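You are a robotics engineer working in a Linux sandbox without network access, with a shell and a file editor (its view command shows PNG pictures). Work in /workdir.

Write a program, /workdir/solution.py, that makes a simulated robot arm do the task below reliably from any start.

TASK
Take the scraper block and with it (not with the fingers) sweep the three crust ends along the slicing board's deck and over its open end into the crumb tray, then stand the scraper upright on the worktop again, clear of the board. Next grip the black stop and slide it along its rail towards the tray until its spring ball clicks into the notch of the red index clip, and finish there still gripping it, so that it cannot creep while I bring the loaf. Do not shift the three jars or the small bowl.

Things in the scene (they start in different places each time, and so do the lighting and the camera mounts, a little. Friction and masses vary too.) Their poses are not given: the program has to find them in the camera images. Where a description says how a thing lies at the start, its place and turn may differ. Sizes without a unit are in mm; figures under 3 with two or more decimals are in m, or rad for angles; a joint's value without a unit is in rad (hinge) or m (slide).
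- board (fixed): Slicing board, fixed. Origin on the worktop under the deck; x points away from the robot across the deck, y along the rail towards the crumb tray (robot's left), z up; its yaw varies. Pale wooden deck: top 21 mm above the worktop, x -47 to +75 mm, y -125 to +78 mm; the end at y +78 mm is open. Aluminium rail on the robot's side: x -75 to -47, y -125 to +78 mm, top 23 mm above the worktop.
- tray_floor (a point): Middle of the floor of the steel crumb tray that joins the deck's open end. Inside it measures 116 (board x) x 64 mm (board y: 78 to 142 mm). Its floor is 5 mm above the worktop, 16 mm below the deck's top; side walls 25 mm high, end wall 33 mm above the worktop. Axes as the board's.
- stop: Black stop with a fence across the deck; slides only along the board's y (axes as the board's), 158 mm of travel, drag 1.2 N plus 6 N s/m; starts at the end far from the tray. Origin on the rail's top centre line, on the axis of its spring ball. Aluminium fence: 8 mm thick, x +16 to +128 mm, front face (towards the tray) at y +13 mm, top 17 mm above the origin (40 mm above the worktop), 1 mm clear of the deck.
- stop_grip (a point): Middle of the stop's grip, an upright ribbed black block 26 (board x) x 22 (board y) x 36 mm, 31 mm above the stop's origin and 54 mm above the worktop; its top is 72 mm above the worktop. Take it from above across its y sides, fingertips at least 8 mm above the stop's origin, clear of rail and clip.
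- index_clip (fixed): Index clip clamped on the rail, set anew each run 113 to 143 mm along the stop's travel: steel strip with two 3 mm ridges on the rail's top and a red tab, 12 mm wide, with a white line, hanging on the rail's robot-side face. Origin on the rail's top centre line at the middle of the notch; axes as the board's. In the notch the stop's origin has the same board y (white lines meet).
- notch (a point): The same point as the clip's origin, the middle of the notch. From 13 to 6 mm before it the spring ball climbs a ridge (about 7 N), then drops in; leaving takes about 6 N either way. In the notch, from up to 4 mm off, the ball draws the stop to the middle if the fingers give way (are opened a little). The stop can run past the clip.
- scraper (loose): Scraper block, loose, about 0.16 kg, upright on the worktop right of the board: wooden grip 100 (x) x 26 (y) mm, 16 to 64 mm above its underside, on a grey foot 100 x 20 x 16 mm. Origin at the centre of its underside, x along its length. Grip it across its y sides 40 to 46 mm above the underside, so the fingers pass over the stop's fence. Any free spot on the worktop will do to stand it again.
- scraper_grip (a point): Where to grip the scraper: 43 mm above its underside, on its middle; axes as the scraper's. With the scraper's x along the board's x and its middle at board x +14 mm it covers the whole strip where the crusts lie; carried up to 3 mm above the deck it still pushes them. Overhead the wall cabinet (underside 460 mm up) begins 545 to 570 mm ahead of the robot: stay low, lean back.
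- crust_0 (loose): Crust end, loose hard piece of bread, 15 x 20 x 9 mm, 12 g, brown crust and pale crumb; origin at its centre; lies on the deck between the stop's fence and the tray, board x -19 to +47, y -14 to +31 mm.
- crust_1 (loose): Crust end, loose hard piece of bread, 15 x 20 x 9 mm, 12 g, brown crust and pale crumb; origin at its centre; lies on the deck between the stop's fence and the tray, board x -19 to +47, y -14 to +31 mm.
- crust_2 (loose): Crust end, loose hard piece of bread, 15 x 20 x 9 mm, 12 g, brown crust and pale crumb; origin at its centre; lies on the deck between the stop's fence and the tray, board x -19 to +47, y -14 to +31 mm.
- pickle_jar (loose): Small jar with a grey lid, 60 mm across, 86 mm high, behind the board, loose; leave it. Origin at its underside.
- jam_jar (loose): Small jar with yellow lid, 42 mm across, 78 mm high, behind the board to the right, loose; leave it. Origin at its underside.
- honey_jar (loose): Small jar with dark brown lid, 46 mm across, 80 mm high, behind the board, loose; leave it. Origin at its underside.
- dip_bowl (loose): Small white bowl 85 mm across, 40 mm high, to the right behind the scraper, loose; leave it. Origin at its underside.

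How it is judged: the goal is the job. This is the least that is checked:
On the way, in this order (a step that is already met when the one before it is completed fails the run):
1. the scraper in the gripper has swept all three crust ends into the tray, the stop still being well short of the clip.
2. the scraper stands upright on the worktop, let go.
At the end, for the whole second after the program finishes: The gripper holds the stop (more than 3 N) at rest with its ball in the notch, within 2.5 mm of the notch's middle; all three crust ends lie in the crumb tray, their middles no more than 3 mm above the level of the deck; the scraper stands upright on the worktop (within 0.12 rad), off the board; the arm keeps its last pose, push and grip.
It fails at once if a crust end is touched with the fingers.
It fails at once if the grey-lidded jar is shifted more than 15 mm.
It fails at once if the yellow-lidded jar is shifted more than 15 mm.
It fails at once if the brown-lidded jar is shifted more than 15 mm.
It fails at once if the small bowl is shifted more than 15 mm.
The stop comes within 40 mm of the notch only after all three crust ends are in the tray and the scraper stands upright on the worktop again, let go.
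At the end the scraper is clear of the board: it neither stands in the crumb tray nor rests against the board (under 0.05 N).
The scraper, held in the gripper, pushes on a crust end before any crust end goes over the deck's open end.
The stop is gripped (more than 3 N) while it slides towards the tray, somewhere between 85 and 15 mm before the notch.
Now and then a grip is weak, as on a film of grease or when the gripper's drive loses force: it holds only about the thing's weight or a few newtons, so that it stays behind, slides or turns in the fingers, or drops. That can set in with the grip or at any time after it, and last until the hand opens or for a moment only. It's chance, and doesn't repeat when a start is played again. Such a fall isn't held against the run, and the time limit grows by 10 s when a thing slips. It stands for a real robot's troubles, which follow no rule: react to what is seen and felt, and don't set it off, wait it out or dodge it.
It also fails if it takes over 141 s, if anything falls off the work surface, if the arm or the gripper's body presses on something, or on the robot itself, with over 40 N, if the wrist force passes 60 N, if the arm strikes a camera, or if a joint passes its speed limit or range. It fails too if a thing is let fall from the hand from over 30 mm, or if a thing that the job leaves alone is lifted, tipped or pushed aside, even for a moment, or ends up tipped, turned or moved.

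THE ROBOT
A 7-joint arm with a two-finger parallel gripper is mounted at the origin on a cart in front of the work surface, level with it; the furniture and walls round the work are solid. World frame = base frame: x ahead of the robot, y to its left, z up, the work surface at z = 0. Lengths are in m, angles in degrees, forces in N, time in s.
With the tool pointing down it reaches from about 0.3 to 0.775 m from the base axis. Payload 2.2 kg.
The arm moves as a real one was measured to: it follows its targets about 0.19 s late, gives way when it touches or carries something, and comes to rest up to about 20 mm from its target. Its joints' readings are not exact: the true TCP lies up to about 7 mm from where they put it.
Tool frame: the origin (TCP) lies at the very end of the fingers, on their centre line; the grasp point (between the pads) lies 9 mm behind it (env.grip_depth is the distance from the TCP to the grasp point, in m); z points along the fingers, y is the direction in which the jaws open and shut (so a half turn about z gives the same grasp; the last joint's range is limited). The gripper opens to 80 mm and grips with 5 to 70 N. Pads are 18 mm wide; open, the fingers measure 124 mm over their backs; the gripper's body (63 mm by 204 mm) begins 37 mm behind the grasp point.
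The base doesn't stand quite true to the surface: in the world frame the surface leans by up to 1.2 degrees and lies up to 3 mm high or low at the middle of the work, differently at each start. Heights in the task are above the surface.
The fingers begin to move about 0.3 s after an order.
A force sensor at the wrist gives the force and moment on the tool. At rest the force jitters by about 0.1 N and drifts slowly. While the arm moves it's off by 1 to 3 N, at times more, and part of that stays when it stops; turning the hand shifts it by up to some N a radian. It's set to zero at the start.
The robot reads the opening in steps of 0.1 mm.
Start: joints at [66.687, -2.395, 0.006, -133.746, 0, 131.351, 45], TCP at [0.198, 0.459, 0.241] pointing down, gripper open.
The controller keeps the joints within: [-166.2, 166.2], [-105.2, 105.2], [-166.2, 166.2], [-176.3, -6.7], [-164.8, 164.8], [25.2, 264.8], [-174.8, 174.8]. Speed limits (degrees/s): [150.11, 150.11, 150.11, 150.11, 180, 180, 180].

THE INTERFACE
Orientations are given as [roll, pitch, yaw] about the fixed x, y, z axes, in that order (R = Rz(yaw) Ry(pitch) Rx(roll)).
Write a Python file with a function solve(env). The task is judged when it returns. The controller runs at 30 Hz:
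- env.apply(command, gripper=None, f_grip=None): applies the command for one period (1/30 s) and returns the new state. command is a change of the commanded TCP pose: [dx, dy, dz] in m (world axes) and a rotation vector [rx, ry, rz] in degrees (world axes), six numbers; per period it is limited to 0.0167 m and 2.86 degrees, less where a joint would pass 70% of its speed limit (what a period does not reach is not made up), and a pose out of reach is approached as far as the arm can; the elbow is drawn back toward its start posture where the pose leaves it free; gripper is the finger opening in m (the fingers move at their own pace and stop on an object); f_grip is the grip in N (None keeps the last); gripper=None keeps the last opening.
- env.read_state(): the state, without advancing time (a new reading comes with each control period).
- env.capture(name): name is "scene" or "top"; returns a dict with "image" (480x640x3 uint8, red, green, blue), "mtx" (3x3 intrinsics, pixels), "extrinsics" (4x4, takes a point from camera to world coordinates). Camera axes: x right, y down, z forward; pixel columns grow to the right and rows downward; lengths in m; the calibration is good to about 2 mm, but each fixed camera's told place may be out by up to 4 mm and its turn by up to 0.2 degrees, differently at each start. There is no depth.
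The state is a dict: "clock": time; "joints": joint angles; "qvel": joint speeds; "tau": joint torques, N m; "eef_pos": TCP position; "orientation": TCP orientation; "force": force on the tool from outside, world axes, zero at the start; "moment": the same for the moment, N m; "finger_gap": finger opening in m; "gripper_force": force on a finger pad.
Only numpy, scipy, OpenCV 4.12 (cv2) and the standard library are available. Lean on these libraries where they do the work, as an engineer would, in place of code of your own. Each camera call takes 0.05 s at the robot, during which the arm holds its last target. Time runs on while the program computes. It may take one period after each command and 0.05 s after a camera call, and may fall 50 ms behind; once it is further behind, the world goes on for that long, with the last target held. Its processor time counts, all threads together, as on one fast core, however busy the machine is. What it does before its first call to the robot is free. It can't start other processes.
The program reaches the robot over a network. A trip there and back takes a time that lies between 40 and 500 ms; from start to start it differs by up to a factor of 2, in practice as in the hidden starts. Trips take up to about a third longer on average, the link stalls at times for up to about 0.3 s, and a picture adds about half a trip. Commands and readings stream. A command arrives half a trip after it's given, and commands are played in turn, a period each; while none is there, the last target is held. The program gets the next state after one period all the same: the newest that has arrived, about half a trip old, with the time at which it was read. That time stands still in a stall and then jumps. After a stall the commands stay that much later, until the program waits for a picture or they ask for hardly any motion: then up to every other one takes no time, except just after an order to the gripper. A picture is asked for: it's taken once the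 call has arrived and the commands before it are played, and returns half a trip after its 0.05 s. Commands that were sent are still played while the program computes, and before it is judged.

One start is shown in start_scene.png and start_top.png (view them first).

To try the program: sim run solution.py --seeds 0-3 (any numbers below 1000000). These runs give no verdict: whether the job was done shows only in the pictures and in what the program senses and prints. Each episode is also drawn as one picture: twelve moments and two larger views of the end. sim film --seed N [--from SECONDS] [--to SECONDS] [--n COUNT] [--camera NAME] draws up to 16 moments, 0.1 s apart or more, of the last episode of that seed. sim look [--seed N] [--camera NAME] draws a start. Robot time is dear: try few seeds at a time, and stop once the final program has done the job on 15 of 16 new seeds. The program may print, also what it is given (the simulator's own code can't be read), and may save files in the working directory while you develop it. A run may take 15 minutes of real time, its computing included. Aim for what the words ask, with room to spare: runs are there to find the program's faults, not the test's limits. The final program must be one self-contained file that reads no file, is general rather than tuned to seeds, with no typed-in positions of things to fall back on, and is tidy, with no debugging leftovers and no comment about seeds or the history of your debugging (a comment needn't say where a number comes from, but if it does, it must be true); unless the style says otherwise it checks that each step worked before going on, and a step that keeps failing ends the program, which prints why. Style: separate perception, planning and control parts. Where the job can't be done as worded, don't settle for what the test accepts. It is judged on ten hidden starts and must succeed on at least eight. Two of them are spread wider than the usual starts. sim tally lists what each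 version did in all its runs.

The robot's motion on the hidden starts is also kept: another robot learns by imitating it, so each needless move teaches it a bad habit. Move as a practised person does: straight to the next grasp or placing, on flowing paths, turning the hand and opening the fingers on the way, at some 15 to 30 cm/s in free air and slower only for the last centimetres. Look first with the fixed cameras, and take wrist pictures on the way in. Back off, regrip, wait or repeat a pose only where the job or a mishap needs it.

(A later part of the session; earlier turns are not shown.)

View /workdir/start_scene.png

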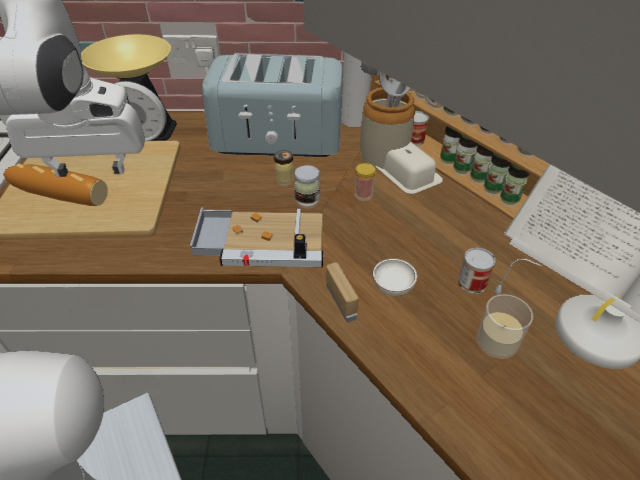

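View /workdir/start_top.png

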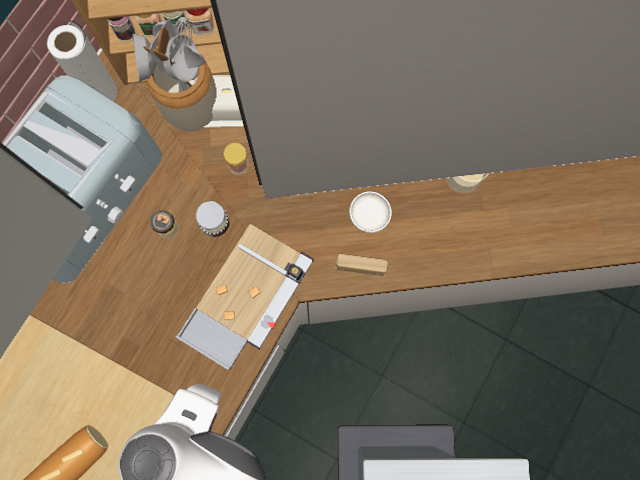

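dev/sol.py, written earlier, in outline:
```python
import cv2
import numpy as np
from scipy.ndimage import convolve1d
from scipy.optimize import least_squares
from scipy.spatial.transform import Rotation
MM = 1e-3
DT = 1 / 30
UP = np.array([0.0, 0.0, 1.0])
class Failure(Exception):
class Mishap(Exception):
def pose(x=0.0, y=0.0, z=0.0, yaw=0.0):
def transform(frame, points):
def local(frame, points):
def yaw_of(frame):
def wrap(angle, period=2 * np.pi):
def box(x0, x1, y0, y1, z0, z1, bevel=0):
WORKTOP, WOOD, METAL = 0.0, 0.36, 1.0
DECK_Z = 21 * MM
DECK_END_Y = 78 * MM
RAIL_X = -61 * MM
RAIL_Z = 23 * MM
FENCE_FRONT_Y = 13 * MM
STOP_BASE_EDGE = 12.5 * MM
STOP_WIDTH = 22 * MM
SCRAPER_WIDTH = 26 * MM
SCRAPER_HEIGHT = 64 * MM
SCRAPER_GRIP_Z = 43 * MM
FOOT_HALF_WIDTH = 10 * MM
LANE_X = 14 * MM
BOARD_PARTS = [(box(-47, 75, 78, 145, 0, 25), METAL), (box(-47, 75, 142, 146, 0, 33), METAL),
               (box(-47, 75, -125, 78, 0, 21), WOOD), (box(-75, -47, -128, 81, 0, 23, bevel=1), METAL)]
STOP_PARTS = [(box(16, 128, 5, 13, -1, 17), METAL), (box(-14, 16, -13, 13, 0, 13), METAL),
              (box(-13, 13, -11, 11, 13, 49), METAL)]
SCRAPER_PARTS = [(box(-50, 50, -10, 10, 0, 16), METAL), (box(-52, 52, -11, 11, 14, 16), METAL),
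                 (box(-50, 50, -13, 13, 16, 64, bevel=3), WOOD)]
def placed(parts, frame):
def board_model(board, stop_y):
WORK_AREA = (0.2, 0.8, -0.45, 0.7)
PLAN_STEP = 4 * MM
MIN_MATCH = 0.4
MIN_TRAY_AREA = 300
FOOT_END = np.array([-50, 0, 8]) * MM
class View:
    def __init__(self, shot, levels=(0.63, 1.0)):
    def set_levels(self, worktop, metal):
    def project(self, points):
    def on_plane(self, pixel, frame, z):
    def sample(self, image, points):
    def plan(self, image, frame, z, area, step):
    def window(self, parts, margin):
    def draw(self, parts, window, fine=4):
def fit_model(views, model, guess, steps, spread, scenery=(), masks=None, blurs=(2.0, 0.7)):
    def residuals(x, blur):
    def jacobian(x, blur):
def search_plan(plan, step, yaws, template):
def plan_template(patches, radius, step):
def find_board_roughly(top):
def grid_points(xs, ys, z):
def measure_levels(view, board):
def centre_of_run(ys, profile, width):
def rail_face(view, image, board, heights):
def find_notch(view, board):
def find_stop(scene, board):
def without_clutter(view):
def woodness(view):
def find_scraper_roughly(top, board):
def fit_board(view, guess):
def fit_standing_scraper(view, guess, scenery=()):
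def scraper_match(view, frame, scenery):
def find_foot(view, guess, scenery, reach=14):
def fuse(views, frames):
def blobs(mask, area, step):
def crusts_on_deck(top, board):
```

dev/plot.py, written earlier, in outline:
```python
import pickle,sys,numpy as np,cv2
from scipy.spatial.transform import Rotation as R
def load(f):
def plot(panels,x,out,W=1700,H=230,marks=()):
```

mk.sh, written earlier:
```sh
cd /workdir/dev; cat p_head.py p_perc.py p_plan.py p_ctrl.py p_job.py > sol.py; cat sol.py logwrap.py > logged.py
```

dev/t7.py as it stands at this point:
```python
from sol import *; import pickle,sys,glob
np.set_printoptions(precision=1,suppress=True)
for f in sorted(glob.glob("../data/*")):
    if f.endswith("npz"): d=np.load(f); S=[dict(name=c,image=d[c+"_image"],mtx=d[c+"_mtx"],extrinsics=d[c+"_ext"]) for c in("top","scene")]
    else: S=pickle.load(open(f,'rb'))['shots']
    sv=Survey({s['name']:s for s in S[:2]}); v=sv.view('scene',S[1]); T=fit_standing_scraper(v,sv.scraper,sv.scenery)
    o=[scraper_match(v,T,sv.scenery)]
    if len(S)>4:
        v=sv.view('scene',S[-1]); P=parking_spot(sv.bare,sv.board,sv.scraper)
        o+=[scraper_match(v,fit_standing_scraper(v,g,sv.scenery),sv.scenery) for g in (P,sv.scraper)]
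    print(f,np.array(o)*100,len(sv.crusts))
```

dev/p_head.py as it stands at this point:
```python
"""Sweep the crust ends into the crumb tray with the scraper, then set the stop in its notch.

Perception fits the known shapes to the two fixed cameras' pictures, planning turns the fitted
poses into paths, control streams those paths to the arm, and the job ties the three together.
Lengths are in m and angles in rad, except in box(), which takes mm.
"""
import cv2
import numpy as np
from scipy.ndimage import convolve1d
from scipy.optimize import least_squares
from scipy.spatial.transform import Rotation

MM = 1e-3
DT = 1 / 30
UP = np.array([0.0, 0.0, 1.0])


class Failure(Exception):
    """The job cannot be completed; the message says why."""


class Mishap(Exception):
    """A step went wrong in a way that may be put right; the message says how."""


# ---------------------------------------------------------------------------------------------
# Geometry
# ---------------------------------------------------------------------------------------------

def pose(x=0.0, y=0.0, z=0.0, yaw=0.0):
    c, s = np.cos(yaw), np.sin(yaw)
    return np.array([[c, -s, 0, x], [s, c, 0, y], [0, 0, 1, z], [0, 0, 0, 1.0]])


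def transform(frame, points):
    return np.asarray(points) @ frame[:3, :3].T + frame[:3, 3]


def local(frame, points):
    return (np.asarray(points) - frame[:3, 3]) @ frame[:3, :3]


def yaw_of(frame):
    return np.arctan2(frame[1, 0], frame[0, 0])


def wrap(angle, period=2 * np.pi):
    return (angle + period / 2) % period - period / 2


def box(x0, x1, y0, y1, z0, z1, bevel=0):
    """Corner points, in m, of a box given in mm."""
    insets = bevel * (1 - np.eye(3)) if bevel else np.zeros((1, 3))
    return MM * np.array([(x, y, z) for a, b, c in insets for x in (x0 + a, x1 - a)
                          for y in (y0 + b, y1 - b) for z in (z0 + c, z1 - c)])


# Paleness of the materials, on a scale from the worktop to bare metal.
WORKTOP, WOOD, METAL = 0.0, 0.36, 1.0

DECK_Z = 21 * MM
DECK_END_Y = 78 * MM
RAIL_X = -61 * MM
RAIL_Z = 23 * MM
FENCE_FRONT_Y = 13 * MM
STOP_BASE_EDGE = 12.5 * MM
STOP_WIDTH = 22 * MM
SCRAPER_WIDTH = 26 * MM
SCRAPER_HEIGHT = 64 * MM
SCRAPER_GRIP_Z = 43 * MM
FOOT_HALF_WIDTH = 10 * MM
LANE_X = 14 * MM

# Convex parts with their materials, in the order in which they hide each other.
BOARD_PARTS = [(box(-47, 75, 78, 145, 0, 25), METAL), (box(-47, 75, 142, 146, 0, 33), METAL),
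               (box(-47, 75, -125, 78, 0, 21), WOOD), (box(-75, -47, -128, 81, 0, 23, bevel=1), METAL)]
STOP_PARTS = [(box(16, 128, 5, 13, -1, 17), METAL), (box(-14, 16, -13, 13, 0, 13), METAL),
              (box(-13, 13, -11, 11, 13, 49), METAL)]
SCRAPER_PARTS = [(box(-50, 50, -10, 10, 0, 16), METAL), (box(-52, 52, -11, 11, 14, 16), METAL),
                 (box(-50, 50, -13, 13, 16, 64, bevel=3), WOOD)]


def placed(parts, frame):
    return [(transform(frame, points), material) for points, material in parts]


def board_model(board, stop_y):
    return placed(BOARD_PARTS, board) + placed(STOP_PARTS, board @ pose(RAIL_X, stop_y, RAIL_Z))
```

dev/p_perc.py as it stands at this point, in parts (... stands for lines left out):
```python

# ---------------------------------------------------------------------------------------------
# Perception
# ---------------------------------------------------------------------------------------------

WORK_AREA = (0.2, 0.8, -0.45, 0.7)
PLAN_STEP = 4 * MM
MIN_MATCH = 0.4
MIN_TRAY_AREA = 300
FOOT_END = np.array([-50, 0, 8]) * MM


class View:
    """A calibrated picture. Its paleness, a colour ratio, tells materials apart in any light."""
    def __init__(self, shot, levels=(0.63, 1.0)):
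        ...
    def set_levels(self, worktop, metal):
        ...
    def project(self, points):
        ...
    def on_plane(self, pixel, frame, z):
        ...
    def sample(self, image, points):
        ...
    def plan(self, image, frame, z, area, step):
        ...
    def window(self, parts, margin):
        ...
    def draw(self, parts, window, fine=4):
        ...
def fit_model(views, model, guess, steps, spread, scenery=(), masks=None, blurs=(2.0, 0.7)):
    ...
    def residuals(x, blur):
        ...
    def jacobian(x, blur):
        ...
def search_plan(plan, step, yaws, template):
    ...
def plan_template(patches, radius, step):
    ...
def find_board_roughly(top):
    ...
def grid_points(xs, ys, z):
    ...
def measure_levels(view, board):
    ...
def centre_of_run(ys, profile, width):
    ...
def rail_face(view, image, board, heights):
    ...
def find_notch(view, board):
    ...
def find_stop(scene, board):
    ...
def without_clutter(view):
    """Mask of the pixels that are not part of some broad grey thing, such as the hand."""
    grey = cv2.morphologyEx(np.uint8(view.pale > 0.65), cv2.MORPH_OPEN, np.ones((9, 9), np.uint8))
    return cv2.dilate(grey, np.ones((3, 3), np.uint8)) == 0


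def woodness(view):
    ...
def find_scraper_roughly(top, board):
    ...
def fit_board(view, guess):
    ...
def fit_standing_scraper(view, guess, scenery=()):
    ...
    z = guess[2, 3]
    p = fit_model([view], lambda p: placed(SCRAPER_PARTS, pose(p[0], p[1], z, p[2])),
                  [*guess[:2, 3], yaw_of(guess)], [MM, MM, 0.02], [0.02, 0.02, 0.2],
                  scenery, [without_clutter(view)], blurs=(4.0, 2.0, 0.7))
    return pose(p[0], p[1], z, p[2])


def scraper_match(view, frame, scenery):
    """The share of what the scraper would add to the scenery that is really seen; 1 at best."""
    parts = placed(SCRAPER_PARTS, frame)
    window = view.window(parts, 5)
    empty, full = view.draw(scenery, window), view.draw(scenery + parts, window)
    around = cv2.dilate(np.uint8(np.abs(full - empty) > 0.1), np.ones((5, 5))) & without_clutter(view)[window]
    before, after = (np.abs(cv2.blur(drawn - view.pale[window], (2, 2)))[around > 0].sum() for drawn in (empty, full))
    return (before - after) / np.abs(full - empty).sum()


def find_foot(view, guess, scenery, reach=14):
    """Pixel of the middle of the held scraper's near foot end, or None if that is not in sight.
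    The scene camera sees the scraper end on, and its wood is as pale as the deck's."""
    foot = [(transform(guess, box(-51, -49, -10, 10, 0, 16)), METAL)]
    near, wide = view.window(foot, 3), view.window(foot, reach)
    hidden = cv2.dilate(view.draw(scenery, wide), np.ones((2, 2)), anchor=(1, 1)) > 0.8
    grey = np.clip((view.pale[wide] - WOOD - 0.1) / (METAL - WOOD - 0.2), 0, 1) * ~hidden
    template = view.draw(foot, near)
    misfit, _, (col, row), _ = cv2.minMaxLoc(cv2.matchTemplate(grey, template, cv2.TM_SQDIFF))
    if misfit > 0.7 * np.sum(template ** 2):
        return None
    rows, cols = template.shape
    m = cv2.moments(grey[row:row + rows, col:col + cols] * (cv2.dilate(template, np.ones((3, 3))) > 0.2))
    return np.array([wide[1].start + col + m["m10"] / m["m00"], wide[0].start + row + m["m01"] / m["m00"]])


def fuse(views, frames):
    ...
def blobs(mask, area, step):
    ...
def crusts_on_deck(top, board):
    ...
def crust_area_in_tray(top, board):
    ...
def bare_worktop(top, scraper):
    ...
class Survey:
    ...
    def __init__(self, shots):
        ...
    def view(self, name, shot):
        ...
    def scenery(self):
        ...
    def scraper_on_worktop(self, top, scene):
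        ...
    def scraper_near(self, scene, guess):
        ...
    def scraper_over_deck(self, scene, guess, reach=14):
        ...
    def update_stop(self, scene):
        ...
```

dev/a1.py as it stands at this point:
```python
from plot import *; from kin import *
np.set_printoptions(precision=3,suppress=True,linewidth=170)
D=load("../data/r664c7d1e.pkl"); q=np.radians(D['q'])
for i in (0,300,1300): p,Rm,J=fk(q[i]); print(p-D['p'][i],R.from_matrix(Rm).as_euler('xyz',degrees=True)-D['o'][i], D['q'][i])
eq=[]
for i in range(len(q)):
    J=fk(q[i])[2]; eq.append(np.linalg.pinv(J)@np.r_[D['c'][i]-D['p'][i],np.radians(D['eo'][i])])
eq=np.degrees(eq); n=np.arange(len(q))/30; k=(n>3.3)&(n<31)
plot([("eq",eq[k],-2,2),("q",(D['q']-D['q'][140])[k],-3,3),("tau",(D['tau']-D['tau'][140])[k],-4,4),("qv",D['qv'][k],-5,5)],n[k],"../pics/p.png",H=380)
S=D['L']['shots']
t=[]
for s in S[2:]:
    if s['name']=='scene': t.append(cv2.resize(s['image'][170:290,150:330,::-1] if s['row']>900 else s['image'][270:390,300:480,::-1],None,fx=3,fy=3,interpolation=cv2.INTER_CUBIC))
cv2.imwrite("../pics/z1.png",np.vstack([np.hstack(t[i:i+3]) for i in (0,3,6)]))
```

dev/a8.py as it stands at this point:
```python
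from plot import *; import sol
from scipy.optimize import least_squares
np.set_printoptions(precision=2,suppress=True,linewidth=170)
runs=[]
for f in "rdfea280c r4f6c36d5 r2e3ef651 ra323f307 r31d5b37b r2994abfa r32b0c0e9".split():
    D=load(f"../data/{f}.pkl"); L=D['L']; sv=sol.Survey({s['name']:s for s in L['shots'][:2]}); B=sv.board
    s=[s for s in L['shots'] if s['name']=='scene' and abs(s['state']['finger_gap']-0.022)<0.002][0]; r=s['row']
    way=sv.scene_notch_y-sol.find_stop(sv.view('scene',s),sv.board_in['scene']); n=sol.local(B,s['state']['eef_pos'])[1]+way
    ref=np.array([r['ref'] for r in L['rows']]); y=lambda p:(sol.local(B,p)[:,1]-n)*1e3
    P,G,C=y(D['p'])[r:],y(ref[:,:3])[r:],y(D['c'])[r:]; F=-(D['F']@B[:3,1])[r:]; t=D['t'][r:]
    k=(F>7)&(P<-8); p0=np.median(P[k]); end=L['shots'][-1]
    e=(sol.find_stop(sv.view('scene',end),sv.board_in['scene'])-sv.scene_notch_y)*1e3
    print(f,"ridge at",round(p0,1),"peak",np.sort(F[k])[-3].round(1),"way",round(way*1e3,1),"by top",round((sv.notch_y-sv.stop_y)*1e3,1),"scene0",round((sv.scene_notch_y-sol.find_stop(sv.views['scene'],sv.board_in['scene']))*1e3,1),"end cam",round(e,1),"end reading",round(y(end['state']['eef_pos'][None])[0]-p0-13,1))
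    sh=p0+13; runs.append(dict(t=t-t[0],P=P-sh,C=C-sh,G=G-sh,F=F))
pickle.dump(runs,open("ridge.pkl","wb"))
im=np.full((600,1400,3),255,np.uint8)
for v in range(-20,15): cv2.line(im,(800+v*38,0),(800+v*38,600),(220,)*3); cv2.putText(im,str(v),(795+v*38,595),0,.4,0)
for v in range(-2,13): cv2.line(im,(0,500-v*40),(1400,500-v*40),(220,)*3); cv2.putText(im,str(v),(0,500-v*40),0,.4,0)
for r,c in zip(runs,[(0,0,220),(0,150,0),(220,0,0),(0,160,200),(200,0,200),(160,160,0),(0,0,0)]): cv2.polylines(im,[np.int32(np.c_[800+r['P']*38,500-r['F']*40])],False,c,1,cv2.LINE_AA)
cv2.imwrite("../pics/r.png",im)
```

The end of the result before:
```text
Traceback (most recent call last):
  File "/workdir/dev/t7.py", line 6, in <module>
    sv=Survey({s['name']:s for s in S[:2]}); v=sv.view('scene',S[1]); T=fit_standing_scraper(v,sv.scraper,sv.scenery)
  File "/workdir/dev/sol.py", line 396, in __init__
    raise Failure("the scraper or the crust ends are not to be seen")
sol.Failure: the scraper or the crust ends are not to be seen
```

```bash
cd /workdir/dev; sed -i 's/^np.set_print/import sol; sol.MIN_MATCH=-9\nnp.set_print/' t7.py; python3 t7.py
```

```text
../data/g0.npz [39.] 3
../data/g1.npz [50.6] 3
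../data/g2.npz [60.5] 3
../data/g3.npz [30.4] 3
../data/g4.npz [42.5] 3
../data/g5.npz [30.2] 3
../data/g6.npz [62.9] 3
../data/g7.npz [54.6] 3
../data/g8.npz [13.3] 3
../data/r2994abfa.pkl [58.1 62.  -0. ] 3
../data/r2e3ef651.pkl [48.3 49.1 -0.5] 3
../data/r31d5b37b.pkl [41.7 47.3 47. ] 3
../data/r32b0c0e9.pkl [24.7 26.5 26.8] 3
../data/r4f6c36d5.pkl [ 60.7  69.1 -24.6] 3
../data/r664c7d1e.pkl [ 30.5  31.1 -98.2] 3
../data/ra323f307.pkl [ 40.7  43.  -91.7] 3
../data/rdfea280c.pkl [ 32.3  33.  -90.6] 3
../data/rf385567c.pkl [-11.9] 3
```

```bash
cd /workdir/dev; cat > t8.py <<'E'
from sol import *; import pickle,sys,glob,sol; sol.MIN_MATCH=-9
out=[]
for f in "rf385567c.pkl g8.npz r32b0c0e9.pkl g3.npz g2.npz".split():
    f="../data/"+f
    if f.endswith("npz"): d=np.load(f); S=[dict(name=c,image=d[c+"_image"],mtx=d[c+"_mtx"],extrinsics=d[c+"_ext"]) for c in("top","scene")]
    else: S=pickle.load(open(f,'rb'))['shots']
    sv=Survey({s['name']:s for s in S[:2]}); row=[]
    for s in S[1::-1]:
        v=sv.view(s['name'],s); T=fit_standing_scraper(v,sv.scraper); parts=placed(SCRAPER_PARTS,T); w=v.window(parts,10)
        cm=lambda a:cv2.applyColorMap(np.uint8(np.clip(a+0.3,0,1.3)*196),cv2.COLORMAP_TURBO)
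        rgb=np.uint8(v.rgb[w]-1)[...,::-1]; ims=[rgb,cm(v.pale[w]),cm(v.draw(parts,w))]
        print(f,s['name'],round(scraper_match(v,T,[]),2))
        row+=[cv2.resize(a,(280,280 ),interpolation=cv2.INTER_NEAREST) for a in ims]
    out.append(np.hstack(row))
cv2.imwrite("../pics/r.png",np.vstack(out))
E
python3 t8.py
```

View /workdir/pics/r.png

```text
../data/rf385567c.pkl scene -0.12
../data/rf385567c.pkl top 0.32
../data/g8.npz scene 0.13
../data/g8.npz top 0.2
../data/r32b0c0e9.pkl scene 0.25
../data/r32b0c0e9.pkl top 0.65
../data/g3.npz scene 0.3
../data/g3.npz top 0.65
../data/g2.npz scene 0.6
../data/g2.npz top 0.67
```

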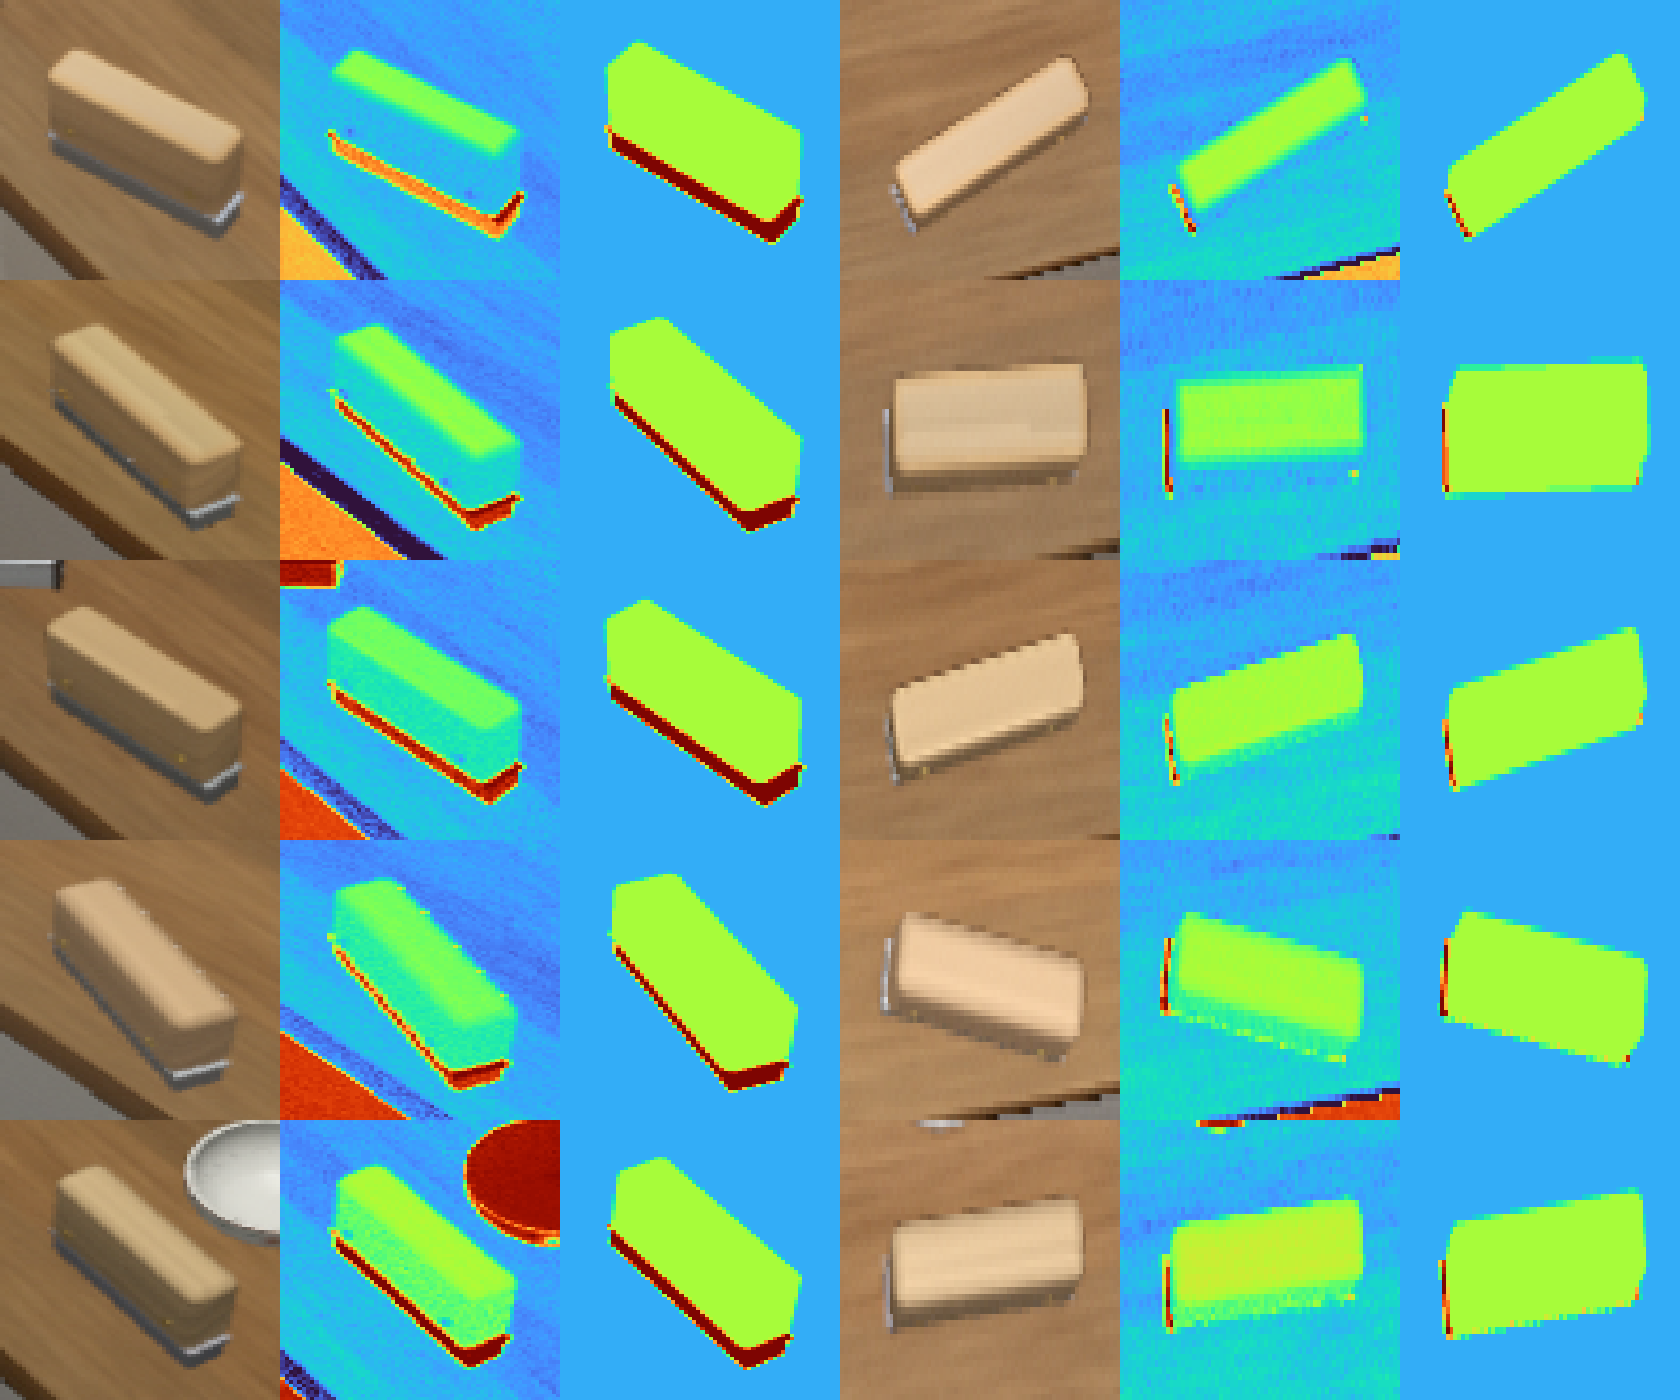

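```bash
cd /workdir/dev; python3 - <<'E'
s=open('p_head.py').read()
s=s.replace("WORKTOP, WOOD, METAL = 0.0, 0.36, 1.0","WORKTOP, SHADED_WOOD, WOOD, METAL = 0.0, 0.17, 0.36, 1.0")
s=s.replace("(box(-50, 50, -13, 13, 16, 64, bevel=3), WOOD)]","(box(-50, 50, -13, 13, 16, 64, bevel=3), SHADED_WOOD), (box(-49, 49, -12.5, 12.5, 61, 63), WOOD)]")
open('p_head.py','w').write(s)
s=open('p_perc.py').read()
a=s.index("def scraper_match"); b=s.index("def find_foot")
s=s[:a]+'''def scraper_match(view, frame, scenery):
    """Correlation between what the scraper would add to the scenery and what is seen."""
    parts = placed(SCRAPER_PARTS, frame)
    window = view.window(parts, 5)
    empty = view.draw(scenery, window)
    expected, seen = view.draw(scenery + parts, window) - empty, view.pale[window] - empty
    around = (cv2.dilate(np.uint8(np.abs(expected) > 0.1), np.ones((7, 7))) > 0) & without_clutter(view)[window]
    if around.sum() < 200:
        return 0.0
    return np.corrcoef(*(cv2.blur(image, (2, 2))[around] for image in (expected, seen)))[0, 1]


'''+s[b:]
s=s.replace("np.clip((view.pale[wide] - WOOD - 0.1) / (METAL - WOOD - 0.2), 0, 1)","np.clip((view.pale[wide] - WOOD - 0.12) / 0.3, 0, 1)").replace("view.pale > 0.65","view.pale > 0.6")
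s=s.replace("MIN_MATCH = 0.4","MIN_MATCH = 0.65")
open('p_perc.py','w').write(s)
E
sh mk.sh; python3 t7.py
```

```text
../data/g0.npz [94.4] 3
../data/g1.npz [93.9] 3
../data/g2.npz [91.2] 3
../data/g3.npz [92.5] 3
../data/g4.npz [93.1] 3
../data/g5.npz [94.2] 3
../data/g6.npz [94.1] 3
../data/g7.npz [92.1] 3
../data/g8.npz [92.9] 3
../data/r2994abfa.pkl [94.3 96.8 -4.5] 3
../data/r2e3ef651.pkl [94.1 96.4 22. ] 3
../data/r31d5b37b.pkl [93.1 95.3 25.1] 3
../data/r32b0c0e9.pkl [94.6 96.9 17.3] 3
../data/r4f6c36d5.pkl [91.2 90.8 -2.4] 3
../data/r664c7d1e.pkl [92.6 95.2  6.8] 3
../data/ra323f307.pkl [94.5 96.   4.9] 3
../data/rdfea280c.pkl [94.2 95.9  8. ] 3
../data/rf385567c.pkl [92.1] 3
```

```bash
cd /workdir/dev; sed -i 's/MIN_MATCH = 0.65/MIN_MATCH = 0.7/' p_perc.py; sh mk.sh; cd ..; sim run dev/logged.py --seeds 8-13 | sed 's/ err \[.*F /  F/'
```

```text
seed 8: ran (21.6 s, 0.24 s of it while the program computed)
  peaks (forces smoothed over 0.04 s; joint_speed as a share of its limit): {'wrist_N': 11.43, 'joint_speed': 0.42}
  printed:
    4.7 gripped  F[0.5 0.1 0.7]
    7.8 hover [-0.6  2.  -0. ] 1.6 8.3 -57.5  F[ 0.1  0.6 -1.8]
    9.0 touch -0.3 -1.9  F[-0.3 -0.6  1.8]
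    9.0 landed [-0.9  2.  -0. ] [  7.5 -58.2  54.8]  F[-0.3 -0.6  1.8]
    13.5 touch -0.9 -1.8  F[-1.1  0.   1.7]
    14.2 crusts 0 959  F[-1.  -0.   2.3]
    17.1 stop 117.9 True 93.2  F[-0.2  0.7 -1.5]
    20.1 way 0.8  F[0.  1.3 0.1]
    Done: crust ends in the tray, scraper standing, stop held in the notch.
    LOG /workdir/data/rf385567c.pkl
seed 9: ran (2.63 s, 0.14 s of it while the program computed)
  peaks (forces smoothed over 0.04 s; joint_speed as a share of its limit): {'wrist_N': 0.05, 'joint_speed': 0.0}
  printed:
    Stopped: the scraper or the crust ends are not to be seen.
    LOG /workdir/data/r3320c756.pkl
seed 10: ran (21.12 s, 0.23 s of it while the program computed)
  peaks (forces smoothed over 0.04 s; joint_speed as a share of its limit): {'wrist_N': 10.71, 'joint_speed': 0.33}
  printed:
    4.7 gripped  F[-0.4 -0.5  1.6]
    8.0 hover [-1.1  4.3 -0. ] 3.2 9.0 -46.0  F[-0.2 -0.3 -2. ]
    9.1 touch 0.5 -1.9  F[-0.5 -1.2  2.9]
    9.1 landed [-0.6  4.5 -0. ] [  9.  -46.9  56.7]  F[-0.5 -1.2  2.9]
    13.5 touch -1.8 -1.9  F[-0.7 -0.5  1.3]
    14.2 crusts 0 1004  F[-0.5 -0.1  1.5]
    16.9 stop 100.2 True 96.0  F[ 0.5  0.7 -2.2]
    19.7 way 0.2  F[-0.7 -0.1  0.5]
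    Done: crust ends in the tray, scraper standing, stop held in the notch.
    LOG /workdir/data/r0b9ebf45.pkl
seed 11: ran (26.72 s, 0.23 s of it while the program computed)
  peaks (forces smoothed over 0.04 s; joint_speed as a share of its limit): {'wrist_N': 6.35, 'joint_speed': 0.4}
  printed:
    5.0 gripped  F[-0.1 -0.1  1.5]
    8.4 hover [-2.1  6.6 -0. ] 8.5 13.5 -62.7  F[-0.1 -0.4 -0.9]
    10.1 touch -5.3 -1.1  F[-0.7 -0.1  1.5]
    10.1 landed [-7.8  5.  -0. ] [  7.9 -64.6  56.3]  F[-0.7 -0.1  1.5]
    14.7 touch -0.9 -0.4  F[-0.7 -0.   2.2]
    15.5 crusts 0 795  F[-0.3  0.1  0.4]
    18.2 stop 141.7 True 96.3  F[ 0.4  0.8 -2.2]
    21.6 way -8.8  F[-2.6  2.5  0.3]
    The ball missed the notch; sliding the stop in again.
    25.2 way 0.7  F[ 2.1  2.  -3.6]
    Done: crust ends in the tray, scraper standing, stop held in the notch.
    LOG /workdir/data/r23e5092b.pkl
seed 12: ran (20.86 s, 0.25 s of it while the program computed)
  peaks (forces smoothed over 0.04 s; joint_speed as a share of its limit): {'wrist_N': 11.95, 'joint_speed': 0.27}
  printed:
    4.6 gripped  F[-0.7  0.5 -0.7]
    8.0 hover [ 0.5  3.1 -0. ] -1.6 20.0 -57.3  F[-0.3  0.1 -1.3]
    9.2 touch -0.3 -1.2  F[-1.4 -0.9  3.6]
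    9.2 landed [ 0.2  3.  -0. ] [ 20.  -58.1  52.4]  F[-1.4 -0.9  3.6]
    13.4 touch 0.4 -1.2  F[-0.4  0.7  1.3]
    14.1 crusts 0 995  F[-0.8  0.1  2.1]
    16.6 stop 116.6 True 95.7  F[-0.   0.9 -1.7]
    19.4 way 0.3  F[-0.3  2.  -2.5]
    Done: crust ends in the tray, scraper standing, stop held in the notch.
    LOG /workdir/data/r8c7baf94.pkl
seed 13: ran (21.69 s, 0.24 s of it while the program computed)
  peaks (forces smoothed over 0.04 s; joint_speed as a share of its limit): {'wrist_N': 8.05, 'joint_speed': 0.39}
  printed:
    4.7 gripped  F[-0.4 -0.2  0.7]
    7.9 hover [-0.6  2.8 -0. ] 1.6 17.7 -67.4  F[ 0.4  0.4 -1.7]
    9.0 touch 1.4 -1.6  F[-0.1 -0.4  2.1]
    9.0 landed [ 1.1  3.2 -0. ] [ 19.  -67.3  56.1]  F[-0.1 -0.4  2.1]
    13.5 touch -1.7 -1.4  F[-0.6 -0.1  1.5]
    14.3 crusts 0 1173  F[-0.2  0.2  1.7]
    17.1 stop 140.3 True 94.7  F[ 0.4  0.9 -1.8]
    20.2 way 0.8  F[-1.2  0.5  1.7]
    Done: crust ends in the tray, scraper standing, stop held in the notch.
    LOG /workdir/data/r8606924c.pkl
seed 8 drawn, picture: /workdir/pics/film_25_8.png
seed 10 drawn, picture: /workdir/pics/film_25_10.png
seed 11 drawn, picture: /workdir/pics/film_25_11.png
seed 12 drawn, picture: /workdir/pics/film_25_12.png
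seed 13 drawn, picture: /workdir/pics/film_25_13.png
6 run
```

```bash
cd /workdir/dev; cat > t9.py <<'E'
from sol import *; import pickle,sys,glob,sol; sol.MIN_MATCH=-9
S=pickle.load(open(sys.argv[1],'rb'))['shots']
cv2.imwrite("../pics/z1.png",np.hstack([s['image'][...,::-1] for s in S[:2]]))
sv=Survey({s['name']:s for s in S[:2]}); print(sv.board[:3,3],sv.scraper[:3,3],len(sv.crusts),sv.levels)
top=sv.view('top',S[0]); print(find_scraper_roughly(top,sv.board)[:3,3])
cv2.imwrite("../pics/z1.png",np.vstack([np.hstack([s['image'][...,::-1] for s in S[:2]]),np.hstack([cv2.applyColorMap(np.uint8(np.clip(sv.view(s['name'],s).pale+0.3,0,1.3)*196),cv2.COLORMAP_TURBO) for s in S[:2]])]))
E
python3 t9.py ../data/r3320c756.pkl
cat > a9.py <<'E'
from plot import *; import sol
P_=[];runs=[]
im=np.full((900,1500,3),255,np.uint8)
X=lambda y:1000+y*24
for v in range(-40,20,2): cv2.line(im,(X(v),0),(X(v),900),(220,)*3); cv2.putText(im,str(v),(X(v)-5,895),0,.4,0)
for v in range(-4,13): cv2.line(im,(0,400-v*30),(1500,400-v*30),(220,)*3); cv2.putText(im,str(v),(0,400-v*30),0,.4,0)
for v in range(0,160,20): cv2.line(im,(0,860-v*2),(1500,860-v*2),(220,)*3); cv2.putText(im,str(v),(0,860-v*2),0,.4,0)
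for f,c in zip(sys.argv[1:],[(0,0,220),(0,150,0),(220,0,0),(0,160,200),(200,0,200),(160,160,0),(0,0,0),(120,120,120),(0,100,255)]*3):
    D=load(f"../data/{f}.pkl"); L=D['L']; sv=sol.Survey({s['name']:s for s in L['shots'][:2]}); B=sv.board
    ss=[s for s in L['shots'] if s['name']=='scene' and abs(s['state']['finger_gap']-0.022)<0.004]
    for s,e in zip(ss,ss[1:]):
        way=sv.update_stop(sv.view('scene',s)); n=sol.local(B,s['state']['eef_pos'])[1]+way; k=slice(s['row'],e['row'])
        y=lambda p:(sol.local(B,p)[:,1]-n)*1e3
        P,C=y(D['p'])[k],y(D['c'])[k]; F=-(D['F']@B[:3,1])[k]; t=D['t'][k]
        V=np.array([(sol.kinematics(np.radians(q))[2][:3]@np.radians(v))@B[:3,1]*1e3 for q,v in zip(D['q'][k],D['qv'][k])])
        cv2.polylines(im,[np.int32(np.c_[X(P),400-F*30]),np.int32(np.c_[X(P),860-V*2])],False,c,1,cv2.LINE_AA)
        pe=y(e['state']['eef_pos'][None])[0]; w=sv.update_stop(sv.view('scene',e))*1e3
        print(f,c,"max",P.max().round(1),"end",pe.round(1),"cam",round(-w,1),"cmd max/min/end",C.max().round(1),C[np.argmax(C):].min().round(1),C[-1].round(1),"Fmax",F.max().round(1))
        runs.append(dict(f=f,t=t-t[0],P=P,C=C,F=F,end=pe,cam=-w))
pickle.dump(runs,open("ridge2.pkl","wb"))
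cv2.imwrite("../pics/r.png",im)
E
python3 a9.py rf385567c r0b9ebf45 r23e5092b r8c7baf94 r8606924c
```

View /workdir/pics/z1.png

View /workdir/pics/r.png

```text
rf385567c (0, 0, 220) max 8.9 end -155.1 cam -117.9 cmd max/min/end 12.6 -217.3 -159.5 Fmax 2.8
rf385567c (0, 0, 220) max 2.0 end -0.4 cam -0.8 cmd max/min/end 11.3 -7.2 1.6 Fmax 8.5
r0b9ebf45 (0, 150, 0) max 10.1 end -144.7 cam -100.2 cmd max/min/end 13.7 -234.8 -148.0 Fmax 3.2
r0b9ebf45 (0, 150, 0) max 1.8 end -0.3 cam -0.2 cmd max/min/end 10.5 -6.9 0.7 Fmax 8.0
r23e5092b (220, 0, 0) max -5.5 end -174.7 cam -141.7 cmd max/min/end -4.7 -251.1 -177.8 Fmax 1.9
r23e5092b (220, 0, 0) max 5.0 end 4.8 cam 8.8 cmd max/min/end 10.1 -6.7 0.4 Fmax 7.3
r23e5092b (220, 0, 0) max 8.9 end -0.5 cam -0.7 cmd max/min/end 8.2 -6.7 0.4 Fmax 5.1
r8c7baf94 (0, 160, 200) max 9.4 end -159.8 cam -116.6 cmd max/min/end 10.3 -238.1 -163.1 Fmax 2.6
r8c7baf94 (0, 160, 200) max 2.7 end 0.4 cam -0.3 cmd max/min/end 10.4 -6.9 0.6 Fmax 6.4
r8606924c (200, 0, 200) max -4.3 end -175.3 cam -140.3 cmd max/min/end -1.3 -232.4 -179.0 Fmax 2.6
r8606924c (200, 0, 200) max 2.9 end 0.6 cam -0.8 cmd max/min/end 10.7 -7.0 0.9 Fmax 6.7
Traceback (most recent call last):
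  File "/workdir/dev/t9.py", line 4, in <module>
    sv=Survey({s['name']:s for s in S[:2]}); print(sv.board[:3,3],sv.scraper[:3,3],len(sv.crusts),sv.levels)
  File "/workdir/dev/sol.py", line 398, in __init__
    raise Failure("the scraper or the crust ends are not to be seen")
sol.Failure: the scraper or the crust ends are not to be seen
```

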